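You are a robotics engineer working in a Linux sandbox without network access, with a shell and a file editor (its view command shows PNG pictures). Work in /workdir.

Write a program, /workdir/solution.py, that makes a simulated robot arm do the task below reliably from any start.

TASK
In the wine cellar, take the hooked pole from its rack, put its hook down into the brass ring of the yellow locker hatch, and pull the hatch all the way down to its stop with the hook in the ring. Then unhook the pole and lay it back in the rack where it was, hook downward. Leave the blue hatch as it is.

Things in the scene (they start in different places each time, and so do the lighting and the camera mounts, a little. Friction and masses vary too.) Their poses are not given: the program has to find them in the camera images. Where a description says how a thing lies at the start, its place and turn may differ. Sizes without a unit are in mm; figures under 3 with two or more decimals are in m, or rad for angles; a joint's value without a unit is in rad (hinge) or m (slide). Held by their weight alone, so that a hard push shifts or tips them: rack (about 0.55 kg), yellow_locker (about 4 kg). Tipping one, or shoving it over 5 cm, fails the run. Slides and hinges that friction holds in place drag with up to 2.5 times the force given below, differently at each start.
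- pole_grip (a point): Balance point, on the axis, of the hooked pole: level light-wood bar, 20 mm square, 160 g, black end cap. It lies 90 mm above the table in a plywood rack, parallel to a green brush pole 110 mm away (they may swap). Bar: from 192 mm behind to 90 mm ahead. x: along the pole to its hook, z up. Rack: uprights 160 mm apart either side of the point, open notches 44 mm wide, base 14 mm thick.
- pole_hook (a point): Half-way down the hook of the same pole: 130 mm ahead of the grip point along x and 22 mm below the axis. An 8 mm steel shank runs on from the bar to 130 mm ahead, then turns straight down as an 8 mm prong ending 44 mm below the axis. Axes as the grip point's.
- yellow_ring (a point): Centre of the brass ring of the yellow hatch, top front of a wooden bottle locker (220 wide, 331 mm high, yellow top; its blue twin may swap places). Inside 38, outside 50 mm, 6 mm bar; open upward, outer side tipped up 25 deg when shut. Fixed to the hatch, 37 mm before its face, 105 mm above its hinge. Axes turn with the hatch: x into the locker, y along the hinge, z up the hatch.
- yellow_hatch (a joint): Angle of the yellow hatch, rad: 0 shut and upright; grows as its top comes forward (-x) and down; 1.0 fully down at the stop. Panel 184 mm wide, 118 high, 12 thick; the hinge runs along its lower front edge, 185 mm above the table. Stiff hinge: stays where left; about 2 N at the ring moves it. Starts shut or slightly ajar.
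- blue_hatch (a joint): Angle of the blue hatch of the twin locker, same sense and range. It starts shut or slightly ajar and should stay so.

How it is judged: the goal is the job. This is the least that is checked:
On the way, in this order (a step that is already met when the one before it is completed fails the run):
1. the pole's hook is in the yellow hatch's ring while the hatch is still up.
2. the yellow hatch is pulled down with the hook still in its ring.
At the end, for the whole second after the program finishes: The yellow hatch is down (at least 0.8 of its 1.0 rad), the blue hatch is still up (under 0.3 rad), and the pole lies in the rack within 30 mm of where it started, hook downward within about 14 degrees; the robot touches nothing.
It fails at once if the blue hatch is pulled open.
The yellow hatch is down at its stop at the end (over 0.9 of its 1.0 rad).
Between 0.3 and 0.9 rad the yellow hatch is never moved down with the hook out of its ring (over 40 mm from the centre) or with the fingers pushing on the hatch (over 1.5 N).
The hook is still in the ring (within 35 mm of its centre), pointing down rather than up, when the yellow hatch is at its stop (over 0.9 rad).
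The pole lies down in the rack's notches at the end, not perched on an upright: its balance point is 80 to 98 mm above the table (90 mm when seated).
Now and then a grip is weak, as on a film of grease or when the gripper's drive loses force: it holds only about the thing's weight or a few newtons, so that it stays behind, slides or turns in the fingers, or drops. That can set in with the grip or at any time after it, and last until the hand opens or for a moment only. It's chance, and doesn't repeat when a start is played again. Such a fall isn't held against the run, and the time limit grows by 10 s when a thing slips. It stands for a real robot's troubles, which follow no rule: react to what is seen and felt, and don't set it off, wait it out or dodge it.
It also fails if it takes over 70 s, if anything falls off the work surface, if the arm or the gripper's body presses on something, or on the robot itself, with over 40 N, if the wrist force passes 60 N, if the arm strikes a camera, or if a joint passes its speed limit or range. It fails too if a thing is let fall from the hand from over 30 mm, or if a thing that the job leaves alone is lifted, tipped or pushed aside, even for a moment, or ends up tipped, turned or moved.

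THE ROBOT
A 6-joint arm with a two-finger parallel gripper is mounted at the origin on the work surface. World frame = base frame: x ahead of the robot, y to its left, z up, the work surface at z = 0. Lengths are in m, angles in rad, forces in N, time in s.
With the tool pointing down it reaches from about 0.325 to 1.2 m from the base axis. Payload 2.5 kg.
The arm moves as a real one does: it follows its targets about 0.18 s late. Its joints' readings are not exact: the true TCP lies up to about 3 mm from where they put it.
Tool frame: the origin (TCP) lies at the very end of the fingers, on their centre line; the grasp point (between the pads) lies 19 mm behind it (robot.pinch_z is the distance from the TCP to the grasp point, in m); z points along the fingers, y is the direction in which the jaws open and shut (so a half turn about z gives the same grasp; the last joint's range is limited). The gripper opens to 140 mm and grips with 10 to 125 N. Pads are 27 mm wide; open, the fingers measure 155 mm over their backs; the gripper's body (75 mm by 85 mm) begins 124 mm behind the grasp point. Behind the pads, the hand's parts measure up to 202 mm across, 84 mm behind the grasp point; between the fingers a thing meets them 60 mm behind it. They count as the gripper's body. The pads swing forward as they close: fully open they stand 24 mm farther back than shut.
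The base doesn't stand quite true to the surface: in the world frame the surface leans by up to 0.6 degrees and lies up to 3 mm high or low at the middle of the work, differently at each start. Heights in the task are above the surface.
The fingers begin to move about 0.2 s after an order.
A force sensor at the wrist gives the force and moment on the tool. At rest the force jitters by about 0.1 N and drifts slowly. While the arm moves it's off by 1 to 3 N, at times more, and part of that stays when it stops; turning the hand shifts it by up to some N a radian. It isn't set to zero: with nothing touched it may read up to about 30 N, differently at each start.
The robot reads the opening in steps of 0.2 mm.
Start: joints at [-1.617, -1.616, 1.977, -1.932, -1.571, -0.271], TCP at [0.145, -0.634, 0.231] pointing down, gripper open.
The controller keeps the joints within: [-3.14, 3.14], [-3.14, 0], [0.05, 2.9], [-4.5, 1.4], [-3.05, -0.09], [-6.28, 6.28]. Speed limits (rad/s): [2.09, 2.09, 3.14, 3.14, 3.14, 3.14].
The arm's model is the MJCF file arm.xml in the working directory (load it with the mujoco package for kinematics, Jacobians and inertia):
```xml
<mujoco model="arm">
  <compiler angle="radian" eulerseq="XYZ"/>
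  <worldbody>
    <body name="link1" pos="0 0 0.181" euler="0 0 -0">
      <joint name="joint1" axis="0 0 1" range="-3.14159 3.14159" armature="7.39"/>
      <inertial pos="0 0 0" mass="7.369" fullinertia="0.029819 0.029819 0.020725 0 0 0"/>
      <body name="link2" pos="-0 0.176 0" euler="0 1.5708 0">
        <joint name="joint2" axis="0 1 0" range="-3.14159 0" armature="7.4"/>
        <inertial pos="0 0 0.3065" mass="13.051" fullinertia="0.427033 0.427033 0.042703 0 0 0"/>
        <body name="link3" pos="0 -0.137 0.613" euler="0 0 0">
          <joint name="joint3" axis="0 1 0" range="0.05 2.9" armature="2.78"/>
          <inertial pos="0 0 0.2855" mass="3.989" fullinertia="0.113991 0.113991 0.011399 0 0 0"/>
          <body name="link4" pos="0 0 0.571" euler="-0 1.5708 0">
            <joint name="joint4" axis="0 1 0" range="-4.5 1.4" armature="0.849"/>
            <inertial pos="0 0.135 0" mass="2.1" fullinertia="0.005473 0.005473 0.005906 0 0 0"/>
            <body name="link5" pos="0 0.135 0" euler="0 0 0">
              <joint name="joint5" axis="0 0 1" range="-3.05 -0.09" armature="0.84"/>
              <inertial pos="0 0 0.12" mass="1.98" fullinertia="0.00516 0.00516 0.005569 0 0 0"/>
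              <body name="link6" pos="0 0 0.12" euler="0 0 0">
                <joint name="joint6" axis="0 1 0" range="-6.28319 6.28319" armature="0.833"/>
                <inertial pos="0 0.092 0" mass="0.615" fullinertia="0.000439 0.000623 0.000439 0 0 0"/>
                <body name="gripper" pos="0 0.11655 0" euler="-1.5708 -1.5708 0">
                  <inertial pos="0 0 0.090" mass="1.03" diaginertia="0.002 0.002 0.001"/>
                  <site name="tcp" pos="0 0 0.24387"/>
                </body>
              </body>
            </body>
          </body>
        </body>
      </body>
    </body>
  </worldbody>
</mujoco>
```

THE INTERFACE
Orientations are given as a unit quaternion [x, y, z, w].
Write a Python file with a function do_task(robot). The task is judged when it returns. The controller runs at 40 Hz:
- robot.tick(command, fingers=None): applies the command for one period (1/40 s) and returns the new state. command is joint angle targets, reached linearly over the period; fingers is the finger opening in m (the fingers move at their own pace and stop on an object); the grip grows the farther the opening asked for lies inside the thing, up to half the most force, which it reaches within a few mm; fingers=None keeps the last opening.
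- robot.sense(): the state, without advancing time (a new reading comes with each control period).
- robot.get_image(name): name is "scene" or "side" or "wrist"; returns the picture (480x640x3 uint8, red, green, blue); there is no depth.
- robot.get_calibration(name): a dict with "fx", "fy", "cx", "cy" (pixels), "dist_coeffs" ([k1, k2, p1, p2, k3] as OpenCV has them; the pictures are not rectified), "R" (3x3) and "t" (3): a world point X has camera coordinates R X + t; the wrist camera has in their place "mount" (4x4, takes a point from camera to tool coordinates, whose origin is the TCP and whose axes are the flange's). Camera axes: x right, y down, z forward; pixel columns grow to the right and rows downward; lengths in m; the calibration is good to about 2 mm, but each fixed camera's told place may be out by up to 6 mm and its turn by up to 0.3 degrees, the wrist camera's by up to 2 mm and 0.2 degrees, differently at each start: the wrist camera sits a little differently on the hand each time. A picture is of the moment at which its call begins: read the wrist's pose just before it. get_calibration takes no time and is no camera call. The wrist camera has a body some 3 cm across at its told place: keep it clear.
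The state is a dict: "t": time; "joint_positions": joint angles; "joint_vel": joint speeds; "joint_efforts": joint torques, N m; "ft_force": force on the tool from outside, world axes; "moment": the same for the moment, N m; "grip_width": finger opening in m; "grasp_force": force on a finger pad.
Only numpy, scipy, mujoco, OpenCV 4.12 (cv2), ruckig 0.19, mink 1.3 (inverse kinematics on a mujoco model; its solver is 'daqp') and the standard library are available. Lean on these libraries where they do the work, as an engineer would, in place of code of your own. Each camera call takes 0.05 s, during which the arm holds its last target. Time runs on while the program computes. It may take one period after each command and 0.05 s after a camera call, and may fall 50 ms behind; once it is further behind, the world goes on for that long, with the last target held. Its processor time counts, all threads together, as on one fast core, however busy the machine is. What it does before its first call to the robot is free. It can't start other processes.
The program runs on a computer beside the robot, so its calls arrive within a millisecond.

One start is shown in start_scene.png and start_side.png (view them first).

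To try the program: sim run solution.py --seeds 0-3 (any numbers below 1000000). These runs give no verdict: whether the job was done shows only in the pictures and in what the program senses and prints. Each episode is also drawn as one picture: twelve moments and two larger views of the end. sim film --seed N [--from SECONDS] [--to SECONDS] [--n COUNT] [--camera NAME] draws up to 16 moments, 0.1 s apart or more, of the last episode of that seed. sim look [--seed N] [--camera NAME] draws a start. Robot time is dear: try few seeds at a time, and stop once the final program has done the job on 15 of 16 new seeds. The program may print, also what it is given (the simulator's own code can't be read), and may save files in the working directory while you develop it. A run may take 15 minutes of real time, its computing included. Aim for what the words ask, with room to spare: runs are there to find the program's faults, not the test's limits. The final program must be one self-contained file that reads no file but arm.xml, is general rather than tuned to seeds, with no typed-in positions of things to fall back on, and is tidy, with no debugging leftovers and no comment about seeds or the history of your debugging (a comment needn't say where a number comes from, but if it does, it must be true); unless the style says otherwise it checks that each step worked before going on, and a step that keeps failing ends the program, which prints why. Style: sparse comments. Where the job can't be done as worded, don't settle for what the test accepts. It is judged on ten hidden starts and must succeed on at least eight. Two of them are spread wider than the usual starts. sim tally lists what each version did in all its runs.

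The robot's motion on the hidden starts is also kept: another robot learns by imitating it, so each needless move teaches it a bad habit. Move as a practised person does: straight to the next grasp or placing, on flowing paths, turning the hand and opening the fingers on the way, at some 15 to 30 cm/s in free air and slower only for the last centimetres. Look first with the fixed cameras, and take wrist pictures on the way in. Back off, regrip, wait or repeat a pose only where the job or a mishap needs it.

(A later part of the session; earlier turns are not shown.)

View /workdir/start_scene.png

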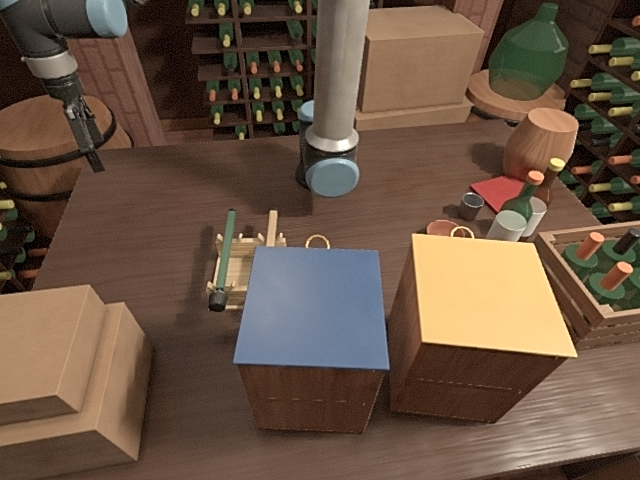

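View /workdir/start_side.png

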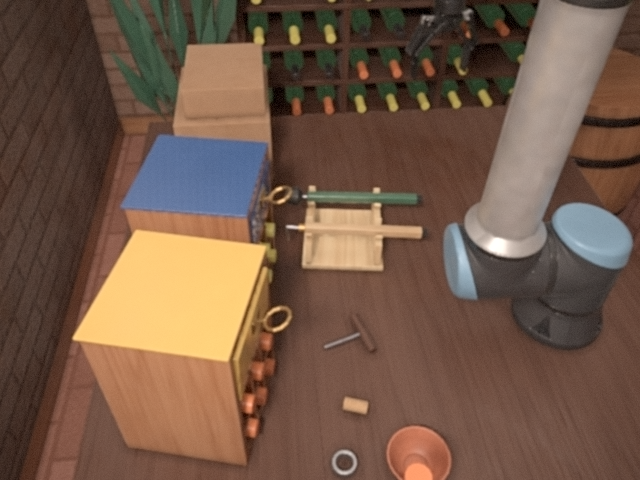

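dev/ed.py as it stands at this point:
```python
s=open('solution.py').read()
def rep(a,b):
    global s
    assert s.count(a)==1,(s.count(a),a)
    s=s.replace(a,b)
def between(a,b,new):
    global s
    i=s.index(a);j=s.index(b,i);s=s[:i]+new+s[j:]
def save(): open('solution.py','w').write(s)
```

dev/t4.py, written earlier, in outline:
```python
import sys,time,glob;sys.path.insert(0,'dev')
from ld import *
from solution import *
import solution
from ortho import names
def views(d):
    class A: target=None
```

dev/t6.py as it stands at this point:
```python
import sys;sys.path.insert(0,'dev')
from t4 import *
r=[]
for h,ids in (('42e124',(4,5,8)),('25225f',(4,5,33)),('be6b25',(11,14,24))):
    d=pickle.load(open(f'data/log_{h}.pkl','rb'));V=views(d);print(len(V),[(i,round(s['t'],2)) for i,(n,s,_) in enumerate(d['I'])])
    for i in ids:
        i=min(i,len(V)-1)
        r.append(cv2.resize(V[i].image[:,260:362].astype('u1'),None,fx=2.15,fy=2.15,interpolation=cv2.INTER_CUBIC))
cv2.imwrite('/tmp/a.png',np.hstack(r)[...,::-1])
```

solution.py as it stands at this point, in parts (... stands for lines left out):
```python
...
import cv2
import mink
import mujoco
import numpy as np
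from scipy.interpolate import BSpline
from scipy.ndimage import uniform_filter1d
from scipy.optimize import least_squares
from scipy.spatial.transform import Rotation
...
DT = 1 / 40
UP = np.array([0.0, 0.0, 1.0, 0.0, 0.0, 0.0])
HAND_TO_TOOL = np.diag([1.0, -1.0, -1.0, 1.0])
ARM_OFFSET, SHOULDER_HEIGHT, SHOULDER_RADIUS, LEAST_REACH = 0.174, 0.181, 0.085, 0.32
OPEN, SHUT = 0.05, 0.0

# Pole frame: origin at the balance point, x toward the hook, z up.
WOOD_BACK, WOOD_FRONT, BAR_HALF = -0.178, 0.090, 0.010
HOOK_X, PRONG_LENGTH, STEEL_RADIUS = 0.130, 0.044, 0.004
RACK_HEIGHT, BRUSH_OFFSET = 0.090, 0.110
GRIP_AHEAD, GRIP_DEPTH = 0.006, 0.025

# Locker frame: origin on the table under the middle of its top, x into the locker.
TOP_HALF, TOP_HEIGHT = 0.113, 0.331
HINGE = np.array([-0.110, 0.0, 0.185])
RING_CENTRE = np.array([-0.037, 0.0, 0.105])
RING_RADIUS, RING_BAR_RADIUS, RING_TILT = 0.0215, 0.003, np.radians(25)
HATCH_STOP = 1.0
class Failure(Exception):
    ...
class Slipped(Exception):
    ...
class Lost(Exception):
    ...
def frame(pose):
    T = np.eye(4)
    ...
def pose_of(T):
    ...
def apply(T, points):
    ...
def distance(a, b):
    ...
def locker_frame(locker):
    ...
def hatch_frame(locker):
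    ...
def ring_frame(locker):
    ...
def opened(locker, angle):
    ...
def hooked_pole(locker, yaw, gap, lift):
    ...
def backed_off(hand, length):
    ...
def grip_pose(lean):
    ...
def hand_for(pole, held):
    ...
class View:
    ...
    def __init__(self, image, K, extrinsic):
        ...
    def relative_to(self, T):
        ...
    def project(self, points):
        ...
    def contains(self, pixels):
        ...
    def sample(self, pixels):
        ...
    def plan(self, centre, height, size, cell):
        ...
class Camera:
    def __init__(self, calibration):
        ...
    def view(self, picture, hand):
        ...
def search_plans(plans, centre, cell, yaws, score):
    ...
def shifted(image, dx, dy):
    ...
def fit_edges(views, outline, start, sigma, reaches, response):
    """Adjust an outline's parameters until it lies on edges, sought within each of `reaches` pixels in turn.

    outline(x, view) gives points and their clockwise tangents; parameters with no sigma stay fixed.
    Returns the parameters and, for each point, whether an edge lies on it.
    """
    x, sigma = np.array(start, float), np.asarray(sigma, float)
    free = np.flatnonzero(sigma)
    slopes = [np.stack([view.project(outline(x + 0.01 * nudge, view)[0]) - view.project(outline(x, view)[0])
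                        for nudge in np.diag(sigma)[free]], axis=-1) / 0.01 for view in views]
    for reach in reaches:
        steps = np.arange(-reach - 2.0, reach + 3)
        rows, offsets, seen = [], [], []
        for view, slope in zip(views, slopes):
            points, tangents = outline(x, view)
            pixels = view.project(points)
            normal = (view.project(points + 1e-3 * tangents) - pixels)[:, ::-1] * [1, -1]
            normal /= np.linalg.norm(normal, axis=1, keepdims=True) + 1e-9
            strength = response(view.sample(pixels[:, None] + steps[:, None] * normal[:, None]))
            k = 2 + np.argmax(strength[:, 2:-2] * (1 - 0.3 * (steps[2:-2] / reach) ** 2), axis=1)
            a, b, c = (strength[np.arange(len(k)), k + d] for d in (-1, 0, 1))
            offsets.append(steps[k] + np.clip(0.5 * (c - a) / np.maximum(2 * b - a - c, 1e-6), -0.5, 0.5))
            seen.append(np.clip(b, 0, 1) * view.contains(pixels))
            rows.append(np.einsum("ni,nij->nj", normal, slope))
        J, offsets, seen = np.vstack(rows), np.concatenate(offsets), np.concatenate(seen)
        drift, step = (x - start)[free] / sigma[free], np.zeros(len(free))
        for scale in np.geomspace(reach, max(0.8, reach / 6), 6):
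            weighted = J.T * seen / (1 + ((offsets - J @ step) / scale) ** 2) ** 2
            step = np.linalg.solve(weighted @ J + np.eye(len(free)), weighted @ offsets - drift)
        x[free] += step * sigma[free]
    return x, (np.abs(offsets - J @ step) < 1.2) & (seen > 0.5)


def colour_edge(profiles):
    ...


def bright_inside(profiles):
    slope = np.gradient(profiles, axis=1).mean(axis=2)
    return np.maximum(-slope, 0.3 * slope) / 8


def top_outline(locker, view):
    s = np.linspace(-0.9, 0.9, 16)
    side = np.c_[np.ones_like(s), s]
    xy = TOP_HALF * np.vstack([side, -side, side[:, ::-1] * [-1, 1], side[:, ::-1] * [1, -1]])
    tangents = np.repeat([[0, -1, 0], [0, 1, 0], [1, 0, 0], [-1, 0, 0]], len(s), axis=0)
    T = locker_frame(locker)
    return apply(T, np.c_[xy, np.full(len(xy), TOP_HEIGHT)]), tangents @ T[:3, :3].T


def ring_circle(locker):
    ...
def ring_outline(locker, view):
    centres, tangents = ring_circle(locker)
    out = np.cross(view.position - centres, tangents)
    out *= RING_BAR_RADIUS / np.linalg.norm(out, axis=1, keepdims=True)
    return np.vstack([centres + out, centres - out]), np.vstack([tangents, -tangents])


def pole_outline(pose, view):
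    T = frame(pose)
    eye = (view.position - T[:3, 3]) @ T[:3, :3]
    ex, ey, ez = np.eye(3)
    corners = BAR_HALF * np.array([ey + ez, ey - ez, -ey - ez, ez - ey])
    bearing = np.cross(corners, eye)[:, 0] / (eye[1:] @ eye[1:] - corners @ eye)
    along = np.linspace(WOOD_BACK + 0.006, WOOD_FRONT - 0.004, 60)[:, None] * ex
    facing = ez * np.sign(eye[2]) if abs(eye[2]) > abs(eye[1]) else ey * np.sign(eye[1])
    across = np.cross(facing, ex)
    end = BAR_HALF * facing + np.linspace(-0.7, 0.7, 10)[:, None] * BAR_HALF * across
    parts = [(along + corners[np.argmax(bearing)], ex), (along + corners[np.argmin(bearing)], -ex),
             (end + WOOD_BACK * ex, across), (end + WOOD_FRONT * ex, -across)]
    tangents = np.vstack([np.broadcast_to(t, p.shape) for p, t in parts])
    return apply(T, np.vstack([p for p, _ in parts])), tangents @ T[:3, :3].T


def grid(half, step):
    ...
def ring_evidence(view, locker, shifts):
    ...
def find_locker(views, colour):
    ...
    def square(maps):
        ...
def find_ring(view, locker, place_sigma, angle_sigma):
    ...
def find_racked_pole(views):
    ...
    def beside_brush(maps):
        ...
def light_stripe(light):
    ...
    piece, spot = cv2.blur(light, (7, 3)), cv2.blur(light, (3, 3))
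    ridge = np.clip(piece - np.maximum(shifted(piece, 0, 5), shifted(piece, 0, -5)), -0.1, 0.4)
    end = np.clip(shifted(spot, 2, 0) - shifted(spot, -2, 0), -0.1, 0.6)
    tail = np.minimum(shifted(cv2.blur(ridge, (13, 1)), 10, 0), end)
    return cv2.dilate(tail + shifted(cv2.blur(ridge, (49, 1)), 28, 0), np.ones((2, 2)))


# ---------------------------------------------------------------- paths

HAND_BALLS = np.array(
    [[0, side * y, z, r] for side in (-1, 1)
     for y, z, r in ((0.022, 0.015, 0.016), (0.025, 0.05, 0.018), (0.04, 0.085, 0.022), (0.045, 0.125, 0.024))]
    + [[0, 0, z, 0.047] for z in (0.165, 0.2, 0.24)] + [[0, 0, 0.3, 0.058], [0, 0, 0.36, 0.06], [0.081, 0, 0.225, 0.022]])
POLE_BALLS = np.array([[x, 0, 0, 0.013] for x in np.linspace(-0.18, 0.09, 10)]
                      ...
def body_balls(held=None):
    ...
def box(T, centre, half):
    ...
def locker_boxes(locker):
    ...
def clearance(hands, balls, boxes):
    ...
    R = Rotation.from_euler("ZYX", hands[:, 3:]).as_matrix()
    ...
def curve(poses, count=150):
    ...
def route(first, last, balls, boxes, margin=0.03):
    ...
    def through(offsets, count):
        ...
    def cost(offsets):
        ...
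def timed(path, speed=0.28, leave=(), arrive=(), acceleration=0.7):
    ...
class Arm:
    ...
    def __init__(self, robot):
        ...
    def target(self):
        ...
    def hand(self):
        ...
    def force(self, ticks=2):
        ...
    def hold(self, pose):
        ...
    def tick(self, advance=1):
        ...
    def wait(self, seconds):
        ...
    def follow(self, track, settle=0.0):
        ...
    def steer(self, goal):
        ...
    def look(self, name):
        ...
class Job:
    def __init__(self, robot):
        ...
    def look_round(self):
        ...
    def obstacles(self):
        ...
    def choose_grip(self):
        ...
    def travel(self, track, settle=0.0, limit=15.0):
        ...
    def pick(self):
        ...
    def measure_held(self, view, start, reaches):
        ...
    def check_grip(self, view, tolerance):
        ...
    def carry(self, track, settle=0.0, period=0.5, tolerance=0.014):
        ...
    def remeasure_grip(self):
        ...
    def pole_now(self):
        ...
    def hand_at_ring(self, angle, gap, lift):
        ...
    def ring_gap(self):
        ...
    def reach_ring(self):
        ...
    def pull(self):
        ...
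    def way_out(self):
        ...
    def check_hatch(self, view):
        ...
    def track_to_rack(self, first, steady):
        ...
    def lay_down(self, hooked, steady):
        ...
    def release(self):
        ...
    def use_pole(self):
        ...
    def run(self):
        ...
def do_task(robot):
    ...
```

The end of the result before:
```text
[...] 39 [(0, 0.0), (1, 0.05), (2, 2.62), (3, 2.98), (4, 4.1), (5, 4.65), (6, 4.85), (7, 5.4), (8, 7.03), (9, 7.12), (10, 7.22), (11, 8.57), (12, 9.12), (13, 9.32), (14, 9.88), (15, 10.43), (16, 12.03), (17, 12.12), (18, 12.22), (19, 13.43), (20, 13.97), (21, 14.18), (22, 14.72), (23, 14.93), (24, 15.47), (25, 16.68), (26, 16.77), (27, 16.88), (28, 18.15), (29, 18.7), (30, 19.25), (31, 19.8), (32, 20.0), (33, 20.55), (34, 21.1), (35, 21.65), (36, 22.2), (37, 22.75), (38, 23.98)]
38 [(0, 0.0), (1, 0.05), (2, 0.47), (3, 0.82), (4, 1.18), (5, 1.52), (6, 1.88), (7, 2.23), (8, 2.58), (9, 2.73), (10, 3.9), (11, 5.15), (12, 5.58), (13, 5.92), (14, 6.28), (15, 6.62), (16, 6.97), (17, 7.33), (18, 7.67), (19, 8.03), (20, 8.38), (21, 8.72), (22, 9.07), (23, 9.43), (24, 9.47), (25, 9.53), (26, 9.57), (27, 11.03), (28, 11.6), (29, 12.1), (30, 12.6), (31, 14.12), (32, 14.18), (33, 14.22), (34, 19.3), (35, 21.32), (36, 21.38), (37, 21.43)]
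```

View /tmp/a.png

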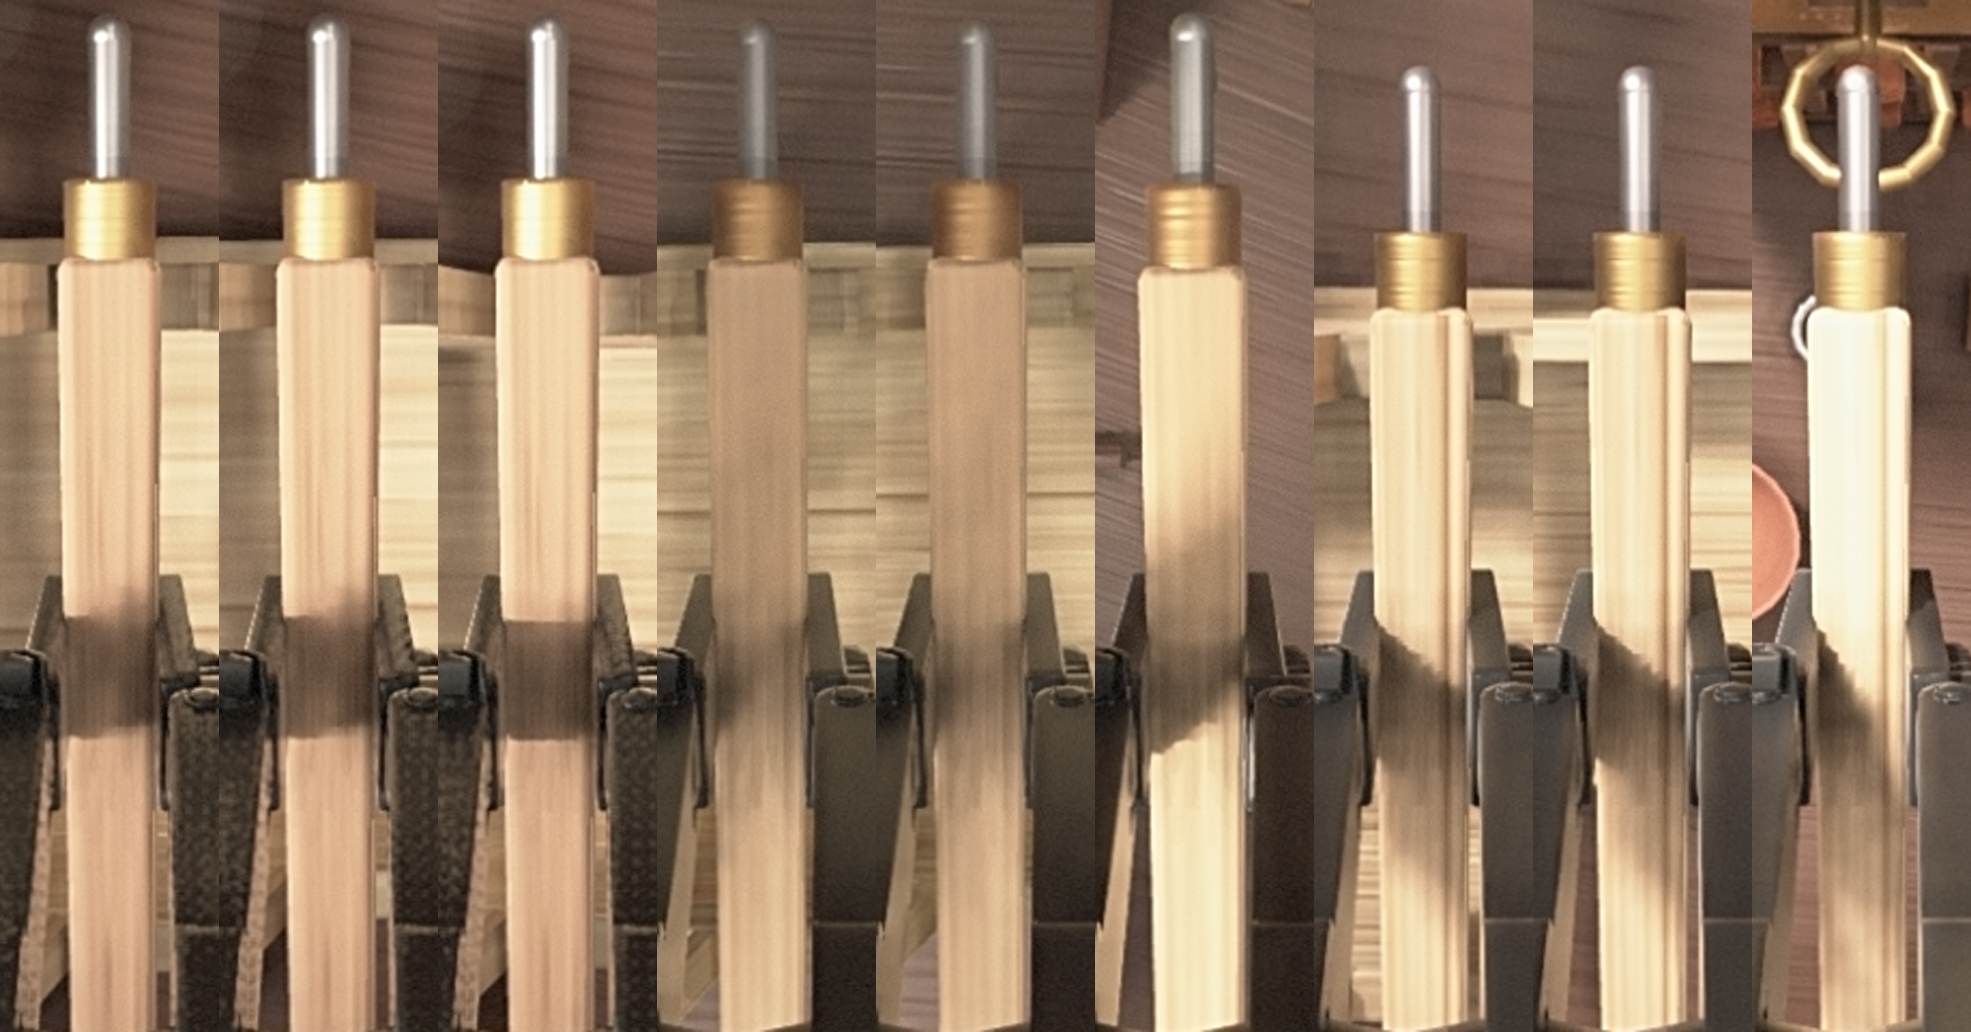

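```bash
cd /workdir; python - <<'E'
import sys;sys.path.insert(0,'dev')
from ed import *
rep("np.arange(-reach - 2.0, reach + 3)","np.arange(-reach - 4.0, reach + 5)")
rep("k = 2 + np.argmax(strength[:, 2:-2] * (1 - 0.3 * (steps[2:-2] / reach) ** 2), axis=1)","k = 4 + np.argmax(strength[:, 4:-4] * (1 - 0.3 * (steps[4:-4] / reach) ** 2), axis=1)")
rep("def top_outline",'''def wood_on_dark(profiles):
    """Only edges with a dark outside: against a light ground the bar's rounded edges make it look thin."""
    blue = np.log(profiles[..., 2] + 15)
    step = np.roll(blue, 3, axis=1) - np.maximum(np.roll(blue, -2, axis=1), np.roll(blue, -3, axis=1))
    return -np.gradient(profiles[..., 2], axis=1) / 8 * np.clip((step - 0.25) / 0.15, 0, 1)


def top_outline''')
rep('''def pole_outline(pose, view):
''','''def pole_outline(pose, view):
    """The bar's two sides, its back end and its front end; a seventh parameter thins the bar."""
''')
rep("corners = BAR_HALF * np.array([ey","corners = (BAR_HALF - np.sum(pose[6:])) * np.array([ey")
save()
E
cat > dev/t7.py <<'E'
import sys;sys.path.insert(0,'dev')
from t4 import *
for h in sys.argv[1:]:
    d=pickle.load(open(f'data/log_{h}.pkl','rb'));V=views(d);print(h)
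    seat=find_racked_pole(V[:2]);vs=[];p=seat
    for i,(n,s,im) in enumerate(d['I']):
        if n!='wrist':continue
        H=fk(s['joint_positions'])@HAND_TO_TOOL
        if .014<s['grip_width']<.022:
            vs=[]
            st=[-.014,0,.028,0,0,0] if h=='be6b25' else [-.006,0.001,.025,0,0,0]
            x,f=fit_edges([V[i].relative_to(H)],pole_outline,st,[0.01, 0.002, 0.005, 0.004, 0.04, 0],(8,4,2),wood_on_dark)
            print(i,f"{s['t']:.1f} z={H[2,3]:.3f}",(x*[1e3,1e3,1e3,57,57,1]).round(1),'hook',(apply(frame(x),[.13,0,0])*1e3).round(1),f[:60].sum(),f[60:120].sum(),f[-10:].sum())
        elif distance(H[:3,3],seat)<.2:
            vs=(vs+[V[i]])[-2:]
            x,f=fit_edges(vs,pole_outline,np.r_[seat,0.0003],[0.006, 0.006, 0.002, 0.03, 0, 0,.002],(14,7,3,2),bright_inside)
            print('   RACK',i,len(vs),f"z={H[2,3]:.3f}",x,f.mean().round(2),f[-20:-10].sum(),f[-10:].sum())
E
python dev/t7.py 42e124 25225f be6b25
```

```text
42e124
   RACK 2 1 z=0.207 [ 0.4345 -0.3594  0.092   0.1864  0.      0.      0.0014] 0.95 10 6
   RACK 3 2 z=0.160 [ 0.4346 -0.3598  0.0922  0.1869  0.      0.      0.0011] 0.85 0 7
4 3.7 z=0.068 [-4.3  1.9 10.   0.1  1.   0. ] hook [125.7   2.2   7.8] 34 10 3
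5 4.2 z=0.088 [-4.6  1.3 18.   0.3  3.8  0. ] hook [125.1   2.1   9.5] 32 10 3
6 4.4 z=0.114 [-4.6  1.1 20.7  0.3  3.7  0. ] hook [125.1   1.9  12.3] 32 13 3
7 5.0 z=0.103 [-4.7  1.3 19.1  0.4  4.1  0. ] hook [124.9   2.1   9.7] 32 12 3
8 5.5 z=0.081 [-4.1  2.   9.   0.   0.4  0. ] hook [125.9   2.1   8.1] 34 11 3
   RACK 9 1 z=0.149 [ 0.4357 -0.359   0.09    0.1876  0.      0.      0.0008] 0.81 0 7
   RACK 10 2 z=0.151 [ 0.4357 -0.359   0.09    0.1877  0.      0.      0.0009] 0.81 0 7
   RACK 11 2 z=0.151 [ 0.4357 -0.359   0.09    0.1877  0.      0.      0.0009] 0.82 0 7
12 8.5 z=0.037 [-8.4  2.3 35.3 -0.1 -1.5  0. ] hook [121.5   2.1  38.6] 36 25 2
13 9.0 z=0.058 [-8.5  2.3 35.5 -0.1 -1.5  0. ] hook [121.5   2.1  38.9] 36 24 2
14 9.2 z=0.084 [-8.3  2.3 35.6 -0.1 -1.8  0. ] hook [121.7   2.   39.8] 36 26 2
15 9.8 z=0.075 [-8.5  2.3 35.1 -0.1 -1.5  0. ] hook [121.5   2.1  38.4] 35 26 2
16 10.3 z=0.061 [-9.4  2.3 35.5 -0.1 -1.6  0. ] hook [120.5   2.1  39.2] 36 25 3
17 10.9 z=0.055 [-9.5  2.2 35.8 -0.1 -1.5  0. ] hook [120.5   2.1  39.3] 36 24 4
   RACK 18 1 z=0.124 [ 0.4353 -0.3601  0.09    0.1984  0.      0.      0.0008] 0.79 0 7
   RACK 19 2 z=0.126 [ 0.4354 -0.3601  0.09    0.1985  0.      0.      0.0008] 0.79 0 7
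   RACK 20 2 z=0.126 [ 0.4355 -0.3601  0.09    0.1988  0.      0.      0.0009] 0.79 0 7
21 13.7 z=0.041 [-4.1  2.4 30.6 -0.1 -1.9  0. ] hook [125.9   2.   34.9] 37 27 5
22 14.2 z=0.062 [-3.8  2.3 31.4 -0.2 -2.4  0. ] hook [126.1   1.9  36.8] 37 31 5
23 14.4 z=0.089 [-3.   2.3 31.7 -0.2 -2.3  0. ] hook [126.9   1.9  36.9] 37 31 2
24 15.0 z=0.078 [-4.   2.3 31.3 -0.1 -2.   0. ] hook [125.9   2.   35.9] 37 31 5
25 15.5 z=0.064 [-3.9  2.3 31.4 -0.2 -2.3  0. ] hook [126.    1.9  36.6] 37 33 5
26 16.1 z=0.057 [-4.   2.3 31.4 -0.2 -2.3  0. ] hook [125.9   1.9  36.7] 36 30 5
   RACK 27 1 z=0.126 [ 0.4348 -0.3596  0.09    0.193   0.      0.      0.0009] 0.81 0 7
   RACK 28 2 z=0.128 [ 0.4348 -0.3596  0.09    0.1931  0.      0.      0.0009] 0.81 0 7
   RACK 29 2 z=0.129 [ 0.4348 -0.3596  0.09    0.1931  0.      0.      0.0009] 0.81 0 7
30 18.8 z=0.042 [-5.   2.3 30.4 -0.1 -1.8  0. ] hook [125.    2.1  34.5] 37 27 3
31 19.4 z=0.055 [-4.2  2.3 30.5 -0.2 -2.2  0. ] hook [125.7   2.   35.6] 36 30 2
32 19.6 z=0.076 [-4.   2.3 31.6 -0.2 -2.1  0. ] hook [125.9   1.9  36.4] 37 31 3
33 20.1 z=0.071 [-5.   2.3 31.3 -0.2 -2.2  0. ] hook [124.9   1.9  36.3] 37 31 5
34 20.7 z=0.062 [-5.   2.3 31.1 -0.2 -2.2  0. ] hook [124.9   1.9  36.1] 37 31 5
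   RACK 35 1 z=0.126 [ 0.435  -0.3598  0.09    0.1968  0.      0.      0.0009] 0.81 0 7
25225f
   RACK 2 1 z=0.205 [ 0.501  -0.239   0.0923  0.0574  0.      0.      0.0011] 0.98 10 7
   RACK 3 2 z=0.161 [ 0.5011 -0.2391  0.0924  0.0574  0.      0.      0.0009] 0.84 0 9
4 4.1 z=0.066 [-5.3  2.7 22.  -0.1 -0.5  0. ] hook [124.7   2.5  23.2] 22 23 2
5 4.7 z=0.087 [-5.1  1.5 35.3  0.1  0.7  0. ] hook [124.9   1.7  33.7] 18 12 3
6 4.8 z=0.116 [-6.3  1.4 34.1  0.2  0.   0. ] hook [123.7   1.8  34.1] 7 15 6
7 5.4 z=0.107 [-5.4  1.4 34.2  0.1 -0.2  0. ] hook [124.6   1.6  34.7] 7 16 4
   RACK 8 1 z=0.149 [ 0.5044 -0.2364  0.0901  0.0516  0.      0.      0.0005] 0.81 0 10
   RACK 9 2 z=0.151 [ 0.5044 -0.2364  0.0901  0.0522  0.      0.      0.0005] 0.81 0 9
   RACK 10 2 z=0.152 [ 0.5043 -0.2364  0.0901  0.0523  0.      0.      0.0004] 0.81 0 9
11 8.6 z=0.054 [-8.2  2.6 34.5  0.3  0.1  0. ] hook [121.8   3.3  34.3] 20 16 6
12 9.1 z=0.075 [-8.   2.6 33.7  0.2 -0.9  0. ] hook [122.    3.2  35.7] 20 12 7
13 9.3 z=0.104 [-8.   2.7 32.9  0.2 -1.2  0. ] hook [122.    3.1  35.6] 10 8 7
14 9.9 z=0.092 [-8.1  2.7 33.4  0.2 -1.   0. ] hook [121.9   3.1  35.8] 13 10 5
15 10.4 z=0.064 [-7.1  2.6 33.9  0.3 -0.3  0. ] hook [122.9   3.2  34.6] 19 16 3
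   RACK 16 1 z=0.130 [ 0.5032 -0.2372  0.09    0.051   0.      0.      0.0003] 0.68 0 10
   RACK 17 2 z=0.132 [ 0.5032 -0.2372  0.09    0.0511  0.      0.      0.0003] 0.65 0 8
   RACK 18 2 z=0.133 [ 0.5032 -0.237   0.09    0.0524  0.      0.      0.0005] 0.71 0 9
19 13.4 z=0.054 [-6.5  2.7 33.1  0.1  0.3  0. ] hook [123.5   3.   32.5] 21 18 7
20 14.0 z=0.075 [-6.6  2.7 33.1  0.  -0.1  0. ] hook [123.4   2.8  33.4] 20 16 6
21 14.2 z=0.103 [-6.7  2.7 32.6  0.1 -0.4  0. ] hook [123.3   2.8  33.6] 12 9 7
22 14.7 z=0.098 [-6.6  2.7 32.7 -0.  -0.6  0. ] hook [123.4   2.7  34.2] 11 14 6
23 14.9 z=0.084 [-4.8  2.8 31.7 -0.  -0.6  0. ] hook [125.2   2.8  33.1] 18 14 4
24 15.5 z=0.067 [-5.   2.7 33.6 -0.2  0.5  0. ] hook [125.    2.3  32.5] 20 19 4
   RACK 25 1 z=0.137 [ 0.5043 -0.2368  0.0901  0.0493  0.      0.      0.0003] 0.65 0 8
   RACK 26 2 z=0.139 [ 0.5042 -0.2368  0.0901  0.0494  0.      0.      0.0003] 0.66 0 8
   RACK 27 2 z=0.140 [ 0.5042 -0.2367  0.0901  0.0501  0.      0.      0.0003] 0.7 0 7
28 18.1 z=0.057 [-7.7  2.7 31.   0.1 -0.4  0. ] hook [122.3   2.9  31.9] 21 20 5
29 18.7 z=0.078 [-7.8  2.7 30.6  0.1 -0.4  0. ] hook [122.2   2.8  31.4] 16 19 6
30 19.2 z=0.204 [-7.6  2.7 31.3  0.1 -0.6  0. ] hook [122.4   2.9  32.7] 33 15 7
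31 19.8 z=0.314 [-7.8  2.7 32.5  0.2  0.7  0. ] hook [122.2   3.1  30.9] 32 23 7
32 20.0 z=0.333 [-7.9  2.8 32.5  0.2  1.2  0. ] hook [122.1   3.2  29.8] 31 23 7
33 20.6 z=0.322 [-7.9  2.8 31.6  0.2  1.7  0. ] hook [122.    3.4  27.8] 31 22 7
34 21.1 z=0.247 [-7.6  2.6 33.1  0.1 -0.3  0. ] hook [122.4   2.7  33.7] 31 29 7
35 21.6 z=0.132 [-7.8  1.8 36.6  0.3 -0.1  0. ] hook [122.2   2.6  36.9] 10 7 6
36 22.2 z=0.068 [-7.6  2.7 30.3  0.1 -0.6  0. ] hook [122.4   2.8  31.7] 20 19 4
37 22.8 z=0.060 [-6.   2.7 30.3  0.1 -0.1  0. ] hook [124.    2.8  30.7] 21 20 4
   RACK 38 1 z=0.131 [ 0.5027 -0.2366  0.09    0.0606  0.      0.      0.0005] 0.68 0 8
be6b25
   RACK 6 1 z=0.224 [ 0.4466 -0.44    0.0882  0.1565  0.      0.      0.0017] 0.93 10 8
   RACK 7 2 z=0.190 [ 0.4466 -0.4405  0.0882  0.1564  0.      0.      0.0012] 0.88 10 7
   RACK 8 2 z=0.162 [ 0.4466 -0.4409  0.0882  0.1556  0.      0.      0.0008] 0.85 0 6
   RACK 9 2 z=0.161 [ 0.4466 -0.4409  0.09    0.1556  0.      0.      0.0008] 0.76 0 6
   RACK 10 2 z=0.062 [ 0.4465 -0.4409  0.0896  0.1555  0.      0.      0.0008] 0.63 0 6
11 5.2 z=0.061 [-14.    1.3  27.8  -0.    0.5   0. ] hook [116.    1.3  26.7] 16 17 5
12 5.6 z=0.067 [-13.9   1.3  27.    0.    0.1   0. ] hook [116.1   1.4  26.9] 14 13 5
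13 5.9 z=0.100 [-13.8   1.3  27.    0.   -0.5   0. ] hook [116.2   1.3  28. ] 20 9 5
14 6.3 z=0.183 [-14.3   1.5  24.1   0.1   1.1   0. ] hook [115.7   1.8  21.7] 28 16 6
15 6.6 z=0.266 [-14.2   1.4  26.3   0.1   0.6   0. ] hook [115.8   1.7  24.8] 30 24 6
16 7.0 z=0.325 [-14.5   1.6  23.4   0.2   1.5   0. ] hook [115.4   2.   19.9] 29 11 7
17 7.3 z=0.358 [-14.2   1.3  27.    0.1   0.1   0. ] hook [115.8   1.4  26.7] 30 23 7
18 7.7 z=0.372 [-14.3   1.3  26.8   0.1   0.8   0. ] hook [115.7   1.6  25. ] 30 19 8
19 8.0 z=0.377 [-14.2   1.3  28.    0.1   1.2   0. ] hook [115.7   1.6  25.3] 28 20 8
20 8.4 z=0.379 [-14.    1.2  27.9   0.1   0.4   0. ] hook [116.    1.4  26.9] 24 23 6
21 8.7 z=0.378 [-13.9   1.3  27.1   0.1   0.    0. ] hook [116.1   1.4  27. ] 23 22 6
22 9.1 z=0.367 [-13.9   1.3  27.    0.1  -0.    0. ] hook [116.1   1.4  27.1] 20 27 6
23 9.4 z=0.359 [-13.9   1.3  27.1   0.    0.1   0. ] hook [116.1   1.4  26.9] 19 28 6
24 9.5 z=0.359 [-13.9   1.3  27.    0.    0.1   0. ] hook [116.1   1.4  26.9] 19 27 6
27 11.0 z=0.289 [-13.8   1.3  27.4   0.    0.2   0. ] hook [116.2   1.3  27.1] 18 27 6
28 11.6 z=0.287 [-13.8   1.3  27.1  -0.    0.2   0. ] hook [116.2   1.2  26.8] 19 27 6
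29 12.1 z=0.271 [-13.8   1.3  26.8  -0.    0.1   0. ] hook [116.2   1.2  26.6] 18 28 6
30 12.6 z=0.247 [-13.8   1.3  27.   -0.    0.2   0. ] hook [116.2   1.2  26.6] 18 28 6
31 14.1 z=0.333 [-13.9   1.3  27.1   0.    0.1   0. ] hook [116.1   1.3  26.9] 20 29 6
34 19.3 z=0.061 [-14.1   1.5  27.8  -0.    0.9   0. ] hook [115.9   1.4  25.8] 14 16 5
   RACK 35 1 z=0.158 [ 0.4473 -0.4414  0.09    0.1567  0.      0.      0.0008] 0.79 0 6
```

```bash
cd /workdir; cat > dev/t8.py <<'E'
import sys;sys.path.insert(0,'dev')
from t4 import *
im2=np.full((900,1800,3),255,'u1')
for k,h in enumerate(sys.argv[1:]):
    d=pickle.load(open(f'data/log_{h}.pkl','rb'));V=views(d);print(h)
    for i,(n,s,im) in enumerate(d['I']):
        if n!='wrist' or not .014<s['grip_width']<.022:continue
        v=V[i].relative_to(fk(s['joint_positions'])@HAND_TO_TOOL)
        u=int(round(v.project(np.array([.1,.002,.03]))[0]))
        P=v.image[:200,u-6:u+7].mean(1);c=(P[:,0]-P[:,2])/(P[:,0]+P[:,2]+10)
        g=np.gradient(c);a=60+np.argmax(g[60:130]);b=a+20+np.argmin(g[a+20:a+60])
        def cen(j,sg):
            w=np.maximum(sg*g[j-3:j+4],0)**2;return (w*np.arange(j-3,j+4)).sum()/w.sum()
        def half(j):
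            lo,hi=c[j-6:j-3].mean(),c[j+4:j+7].mean();return j+3.5-((c[j-3:j+4]-lo)/(hi-lo)).sum()
        A,B=cen(a,1),cen(b,-1);print(i,f"{s['t']:.1f} {A:.2f} {B:.2f} d={B-A:.2f} | {half(a):.2f} {half(b):.2f} d={half(b)-half(a):.2f}",g[a].round(2),g[b].round(2))
        cv2.polylines(im2,[np.c_[np.arange(200)*9,k*300+280-c*450].astype('i4')],False,(i*7,0,255-i*7))
cv2.imwrite('/tmp/a.png',im2)
E
python dev/t8.py 42e124 25225f be6b25
```

View /tmp/a.png

```text
42e124
4 3.7 81.97 123.02 d=41.05 | 79.16 114.39 d=35.23 0.08 -0.02
5 4.2 81.93 123.05 d=41.12 | 78.98 114.51 d=35.53 0.07 -0.02
6 4.4 81.89 123.11 d=41.22 | 78.72 114.03 d=35.31 0.07 -0.02
7 5.0 82.03 123.12 d=41.09 | 78.98 115.89 d=36.91 0.07 -0.02
8 5.5 82.06 123.12 d=41.06 | 79.04 116.42 d=37.38 0.07 -0.02
12 8.5 84.62 132.65 d=48.03 | 82.36 111.16 d=28.80 0.08 -0.02
13 9.0 84.63 132.71 d=48.08 | 82.20 109.76 d=27.55 0.08 -0.02
14 9.2 84.59 132.71 d=48.12 | 82.19 109.77 d=27.58 0.08 -0.02
15 9.8 84.51 132.74 d=48.23 | 82.14 103.26 d=21.12 0.07 -0.02
16 10.3 84.29 132.69 d=48.40 | 81.94 104.75 d=22.81 0.07 -0.03
17 10.9 84.32 132.65 d=48.34 | 81.95 103.27 d=21.32 0.07 -0.03
21 13.7 71.06 118.29 d=47.23 | 68.84 90.25 d=21.41 0.1 -0.03
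22 14.2 71.06 118.42 d=47.36 | 68.73 88.22 d=19.49 0.1 -0.03
23 14.4 71.03 118.46 d=47.43 | 68.78 88.79 d=20.02 0.09 -0.03
24 15.0 71.03 118.45 d=47.43 | 68.76 86.37 d=17.61 0.09 -0.03
25 15.5 71.05 118.40 d=47.35 | 68.73 87.71 d=18.98 0.09 -0.03
26 16.1 71.05 118.38 d=47.33 | 68.71 44.77 d=-23.93 0.09 -0.03
30 18.8 74.47 121.48 d=47.01 | 72.13 90.80 d=18.67 0.08 -0.03
31 19.4 74.42 121.56 d=47.14 | 72.07 88.34 d=16.27 0.08 -0.03
32 19.6 74.38 121.60 d=47.21 | 71.98 86.21 d=14.22 0.08 -0.02
33 20.1 74.36 121.54 d=47.18 | 71.90 83.42 d=11.52 0.07 -0.03
34 20.7 74.33 121.56 d=47.23 | 71.83 63.14 d=-8.69 0.07 -0.03
25225f
4 4.1 82.60 122.78 d=40.18 | 82.26 122.43 d=40.17 0.06 -0.03
5 4.7 82.52 122.81 d=40.30 | 82.34 122.13 d=39.80 0.05 -0.03
6 4.8 82.46 122.84 d=40.38 | 82.23 122.60 d=40.37 0.05 -0.04
7 5.4 82.46 122.83 d=40.37 | 82.24 122.78 d=40.54 0.05 -0.03
11 8.6 85.03 128.03 d=43.00 | 84.76 127.93 d=43.17 0.04 -0.03
12 9.1 84.85 128.05 d=43.20 | 84.71 127.96 d=43.25 0.04 -0.03
13 9.3 85.01 128.05 d=43.04 | 84.74 127.48 d=42.74 0.04 -0.03
14 9.9 85.05 128.09 d=43.05 | 84.79 127.46 d=42.66 0.04 -0.03
15 10.4 84.90 128.08 d=43.19 | 84.80 127.66 d=42.87 0.04 -0.03
19 13.4 81.05 124.12 d=43.07 | 80.72 123.70 d=42.98 0.05 -0.03
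20 14.0 81.13 124.19 d=43.06 | 80.76 123.65 d=42.89 0.05 -0.03
21 14.2 81.06 124.08 d=43.02 | 80.66 123.53 d=42.87 0.05 -0.04
22 14.7 81.23 124.21 d=42.97 | 80.95 123.55 d=42.61 0.05 -0.03
23 14.9 81.11 124.30 d=43.20 | 80.73 123.56 d=42.84 0.05 -0.03
24 15.5 81.40 123.92 d=42.52 | 81.17 123.41 d=42.24 0.05 -0.03
28 18.1 84.42 126.71 d=42.29 | 84.05 126.70 d=42.65 0.05 -0.03
29 18.7 84.35 126.70 d=42.35 | 84.11 126.87 d=42.76 0.05 -0.03
30 19.2 83.89 126.92 d=43.03 | 83.09 127.94 d=44.86 0.04 -0.04
31 19.8 83.86 126.84 d=42.98 | 83.16 127.85 d=44.70 0.04 -0.04
32 20.0 83.78 126.78 d=43.01 | 83.10 127.67 d=44.57 0.04 -0.03
33 20.6 84.01 126.83 d=42.82 | 83.14 127.82 d=44.68 0.05 -0.04
34 21.1 83.97 126.83 d=42.86 | 83.08 127.97 d=44.89 0.04 -0.04
35 21.6 84.29 126.72 d=42.43 | 83.80 127.25 d=43.46 0.05 -0.03
36 22.2 84.40 126.73 d=42.33 | 84.11 126.60 d=42.49 0.05 -0.03
37 22.8 84.37 126.71 d=42.34 | 84.10 126.58 d=42.48 0.05 -0.03
be6b25
11 5.2 106.40 145.27 d=38.88 | 106.75 145.50 d=38.75 0.03 -0.03
12 5.6 106.38 145.31 d=38.93 | 106.76 145.50 d=38.74 0.03 -0.03
13 5.9 106.32 145.33 d=39.00 | 106.09 145.54 d=39.45 0.03 -0.03
14 6.3 106.45 145.15 d=38.70 | 106.96 145.34 d=38.38 0.03 -0.03
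15 6.6 106.23 145.10 d=38.87 | 106.19 145.21 d=39.03 0.03 -0.03
16 7.0 106.08 144.99 d=38.92 | 106.11 145.11 d=39.00 0.03 -0.04
17 7.3 105.92 144.90 d=38.97 | 106.09 145.03 d=38.94 0.03 -0.04
18 7.7 105.67 144.82 d=39.15 | 105.94 144.94 d=39.00 0.02 -0.04
19 8.0 105.54 144.70 d=39.16 | 105.72 144.92 d=39.20 0.02 -0.04
20 8.4 105.46 144.70 d=39.24 | 105.63 144.94 d=39.31 0.02 -0.04
21 8.7 105.36 144.73 d=39.37 | 105.59 144.96 d=39.37 0.02 -0.04
22 9.1 112.05 144.75 d=32.70 | 112.77 145.02 d=32.24 0.02 -0.04
23 9.4 105.31 144.77 d=39.46 | 105.52 145.01 d=39.49 0.02 -0.04
24 9.5 112.01 144.75 d=32.74 | 112.70 144.99 d=32.30 0.02 -0.04
27 11.0 105.35 144.80 d=39.44 | 105.26 145.04 d=39.78 0.02 -0.03
28 11.6 105.21 144.73 d=39.51 | 104.49 144.98 d=40.48 0.02 -0.03
29 12.1 105.22 144.71 d=39.49 | 104.28 144.95 d=40.67 0.02 -0.04
30 12.6 105.21 144.68 d=39.47 | 104.34 144.95 d=40.61 0.02 -0.04
31 14.1 111.84 144.69 d=32.85 | 111.76 144.87 d=33.11 0.02 -0.04
34 19.3 106.45 145.27 d=38.82 | 106.74 145.51 d=38.77 0.04 -0.03
```

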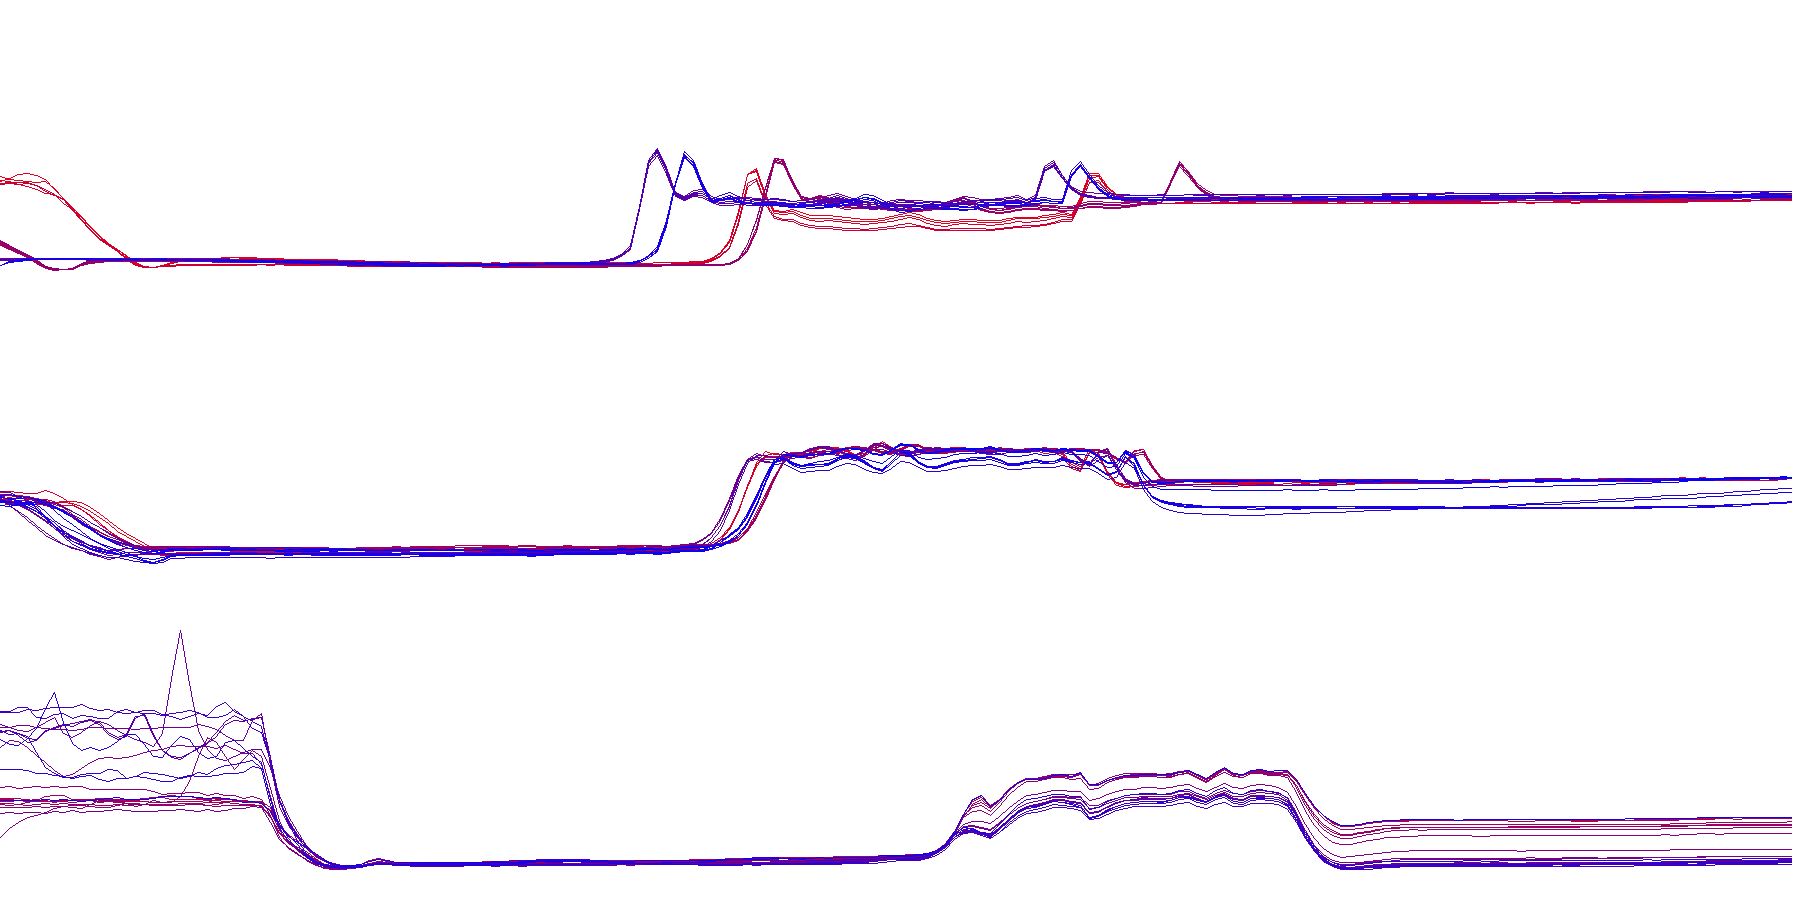

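```bash
cd /workdir; python - <<'E'
import sys;sys.path.insert(0,'dev')
from ed import *
between("def wood_on_dark","def top_outline","")
rep("np.arange(-reach - 4.0, reach + 5)","np.arange(-reach - 2.0, reach + 3)")
rep("k = 4 + np.argmax(strength[:, 4:-4] * (1 - 0.3 * (steps[4:-4] / reach) ** 2), axis=1)","k = 2 + np.argmax(strength[:, 2:-2] * (1 - 0.3 * (steps[2:-2] / reach) ** 2), axis=1)")
rep("HOOK_X, PRONG","FERRULE_FRONT, FERRULE_RADIUS = 0.104, 0.009\nHOOK_X, PRONG")
rep("# ---------------------------------------------------------------- paths",'''class GripGauge:
    """Follows the two ends of the pole's brass ferrule in wrist pictures given in the hand's frame.

    Their place shows how far the pole has slid, and their spacing how far its nose has risen or sunk.
    """

    MARKS = np.array([[FERRULE_FRONT, 0, FERRULE_RADIUS], [WOOD_FRONT, 0, BAR_HALF]])
    HALF_WIDTHS, HALF_LENGTH = (6, 15), 7

    def __init__(self, view, held):
        self.held = held
        pixels = view.project(apply(frame(held), self.MARKS))
        self.column, rows = round(pixels[0, 0]), np.round(pixels[:, 1]).astype(int)
        self.offsets = pixels[:, 1] - rows
        self.templates = [p[r - self.HALF_LENGTH:r + self.HALF_LENGTH + 1] for p, r in zip(self.profiles(view), rows)]

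    def profiles(self, view):
        for half in self.HALF_WIDTHS:
            red, _, blue = np.log(view.image[:260, self.column - half:self.column + half + 1].mean(axis=1) + 10).T
            yield np.gradient(np.c_[blue, 2 * (red - blue)], axis=0)

    def measure(self, view):
        """The pole's pose in the hand, or None if the ferrule is not to be seen."""
        matches = []
        for profile, template in zip(self.profiles(view), self.templates):
            windows = np.lib.stride_tricks.sliding_window_view(profile, template.shape)[:, 0]
            power = (template ** 2).sum()
            matches.append((windows * template).sum(axis=(1, 2))
                           / np.sqrt(power * ((windows ** 2).sum(axis=(1, 2)) + 0.1 * power)))
        inner = np.arange(1, len(matches[0]) - 1)
        spacing = inner - inner[:, None]
        both = np.where((spacing > 27) & (spacing < 54), matches[0][inner, None] + matches[1][inner], 0)
        self.q=both.max()
        if both.max() < 1.1:
            return None
        rows = self.offsets + self.HALF_LENGTH
        for i, k in enumerate(inner[list(np.unravel_index(np.argmax(both), both.shape))]):
            a, b, c = matches[i][k - 1:k + 2]
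            rows[i] += k + np.clip(0.5 * (c - a) / max(2 * b - a - c, 1e-6), -0.5, 0.5)

        def moved(change):
            return self.held + [change[0], 0, 0, 0, change[1], 0]

        return moved(least_squares(lambda change: view.project(apply(frame(moved(change)), self.MARKS))[:, 1] - rows,
                                   [0, 0], method="lm", x_scale=[0.001, 0.02], xtol=1e-3).x)


# ---------------------------------------------------------------- paths''')
save()
E
cat > dev/t7.py <<'E'
import sys;sys.path.insert(0,'dev')
from t4 import *
for h in sys.argv[1:]:
    d=pickle.load(open(f'data/log_{h}.pkl','rb'));V=views(d);print(h);G=None
    for i,(n,s,im) in enumerate(d['I']):
        if n!='wrist':continue
        H=fk(s['joint_positions'])@HAND_TO_TOOL
        if .014<s['grip_width']<.022:
            v=V[i].relative_to(H)
            if G is None:
                st=[-.014,0,.028,0,0,0,0] if h=='be6b25' else [-.006,0.001,.090-H[2,3],0,0,0,0]
                x,f=fit_edges([v],pole_outline,st,[0.004, 0.002, 0,0,0,0,.001],(10,5,2),bright_inside);G=GripGauge(v,x[:6]);print('  ref',x*1e3,f[-10:].sum())
            t=time.process_time();x=G.measure(v);t=time.process_time()-t
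            print(i,f"{s['t']:.1f} z={H[2,3]:.3f}",None if x is None else ((x-G.held)[[0,4]]*[1e3,130]).round(1),round(G.q,2),round(t,4))
        else: G=None
E
python dev/t7.py 42e124 25225f be6b25
```

```text
42e124
  ref [-5.756   1.8919 22.3639  0.      0.      0.      0.8461] 8
4 3.7 z=0.068 [ 0. -0.] 1.91 0.0033
5 4.2 z=0.088 [ 0.  -0.2] 1.9 0.0031
6 4.4 z=0.114 [ 0.  -0.4] 1.9 0.0029
7 5.0 z=0.103 [-0.   0.3] 1.88 0.0028
8 5.5 z=0.081 [-0.   0.5] 1.87 0.003
  ref [-9.6839  1.7538 52.7642  0.      0.      0.      0.8295] 8
12 8.5 z=0.037 [ 0.  -0.1] 1.91 0.0029
13 9.0 z=0.058 [ 0.  -0.1] 1.9 0.0029
14 9.2 z=0.084 [ 0.  -0.1] 1.9 0.0029
15 9.8 z=0.075 [ 0.  -0.4] 1.9 0.0032
16 10.3 z=0.061 [ 0.1 -0.9] 1.89 0.0031
17 10.9 z=0.055 [ 0.1 -0.8] 1.89 0.0032
  ref [-4.6563  1.7214 48.6039  0.      0.      0.      0.7746] 8
21 13.7 z=0.041 [-0.   0.1] 1.91 0.0028
22 14.2 z=0.062 [-0.  0.] 1.9 0.0029
23 14.4 z=0.089 [ 0. -0.] 1.89 0.0029
24 15.0 z=0.078 [-0.  -0.1] 1.9 0.0033
25 15.5 z=0.064 [-0.  0.] 1.9 0.0031
26 16.1 z=0.057 [-0.   0.1] 1.91 0.0028
  ref [-5.6989  1.7558 48.233   0.      0.      0.      0.8113] 7
30 18.8 z=0.042 [ 0. -0.] 1.91 0.0028
31 19.4 z=0.055 [ 0.  -0.3] 1.9 0.003
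32 19.6 z=0.076 [ 0.  -0.4] 1.89 0.0029
33 20.1 z=0.071 [ 0.  -0.4] 1.89 0.0028
34 20.7 z=0.062 [ 0.  -0.4] 1.89 0.0029
25225f
  ref [-5.8969  2.6644 23.5772  0.      0.      0.      0.1266] 10
4 4.1 z=0.066 [ 0.  -0.3] 1.91 0.0031
5 4.7 z=0.087 [ 0.  -0.7] 1.88 0.0028
6 4.8 z=0.116 [ 0.1 -1.2] 1.9 0.003
7 5.4 z=0.107 [ 0.1 -1.4] 1.88 0.0029
  ref [-8.1997  2.5188 36.0525  0.      0.      0.      0.2137] 8
11 8.6 z=0.054 [ 0.  -0.4] 1.91 0.0027
12 9.1 z=0.075 [ 0.1 -0.9] 1.89 0.0029
13 9.3 z=0.104 [ 0.1 -1.1] 1.89 0.003
14 9.9 z=0.092 [ 0.  -0.6] 1.88 0.003
15 10.4 z=0.064 [ 0.1 -1.1] 1.87 0.003
  ref [-6.6886  2.5775 36.3501  0.      0.      0.      0.0784] 8
19 13.4 z=0.054 [ 0.  -0.3] 1.91 0.0027
20 14.0 z=0.075 [-0.   0.1] 1.9 0.003
21 14.2 z=0.103 [ 0.  -0.5] 1.91 0.0026
22 14.7 z=0.098 [ 0.  -0.6] 1.89 0.0027
23 14.9 z=0.084 [ 0.  -1.1] 1.86 0.0028
24 15.5 z=0.067 [-0.1  0.4] 1.84 0.003
  ref [-7.6577  2.5487 33.1411  0.      0.      0.      0.0957] 10
28 18.1 z=0.057 [ 0.  -0.2] 1.91 0.0028
29 18.7 z=0.078 [ 0.  -0.8] 1.89 0.0028
30 19.2 z=0.204 [ 0.2 -3.2] 1.81 0.0029
31 19.8 z=0.314 [ 0.2 -2.4] 1.81 0.0031
32 20.0 z=0.333 [ 0.2 -2.5] 1.8 0.0029
33 20.6 z=0.322 [ 0.2 -2.1] 1.82 0.0026
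34 21.1 z=0.247 [ 0.2 -2.1] 1.82 0.0028
35 21.6 z=0.132 [ 0.1 -1.6] 1.88 0.0028
36 22.2 z=0.068 [ 0.  -0.3] 1.88 0.0031
37 22.8 z=0.060 [ 0.  -0.9] 1.87 0.0029
be6b25
  ref [-14.1958   1.1935  28.       0.       0.       0.       0.0003] 9
11 5.2 z=0.061 [ 0.  -0.1] 1.91 0.0028
12 5.6 z=0.067 [ 0.  -0.5] 1.9 0.0029
13 5.9 z=0.100 [ 0.  -0.6] 1.9 0.0029
14 6.3 z=0.183 [-0.   0.1] 1.9 0.0028
15 6.6 z=0.266 [ 0.1 -0.5] 1.89 0.0028
16 7.0 z=0.325 [ 0.1 -1.1] 1.87 0.0029
17 7.3 z=0.358 [ 0.2 -1.7] 1.84 0.0027
18 7.7 z=0.372 [ 0.3 -2.1] 1.78 0.0027
19 8.0 z=0.377 [ 0.4 -3.2] 1.77 0.0029
20 8.4 z=0.379 [ 0.5 -3.9] 1.76 0.0031
21 8.7 z=0.378 [ 0.6 -4.5] 1.73 0.003
22 9.1 z=0.367 [ 0.7 -5.1] 1.71 0.0028
23 9.4 z=0.359 [ 0.7 -5.2] 1.72 0.0029
24 9.5 z=0.359 [ 0.6 -5. ] 1.72 0.003
27 11.0 z=0.289 [ 0.6 -4.4] 1.72 0.003
28 11.6 z=0.287 [ 0.7 -4.8] 1.69 0.0029
29 12.1 z=0.271 [ 0.7 -4.9] 1.7 0.003
30 12.6 z=0.247 [ 0.6 -4.5] 1.73 0.0029
31 14.1 z=0.333 [ 0.7 -5.7] 1.69 0.003
34 19.3 z=0.061 [ 0.  -0.2] 1.91 0.0024
```

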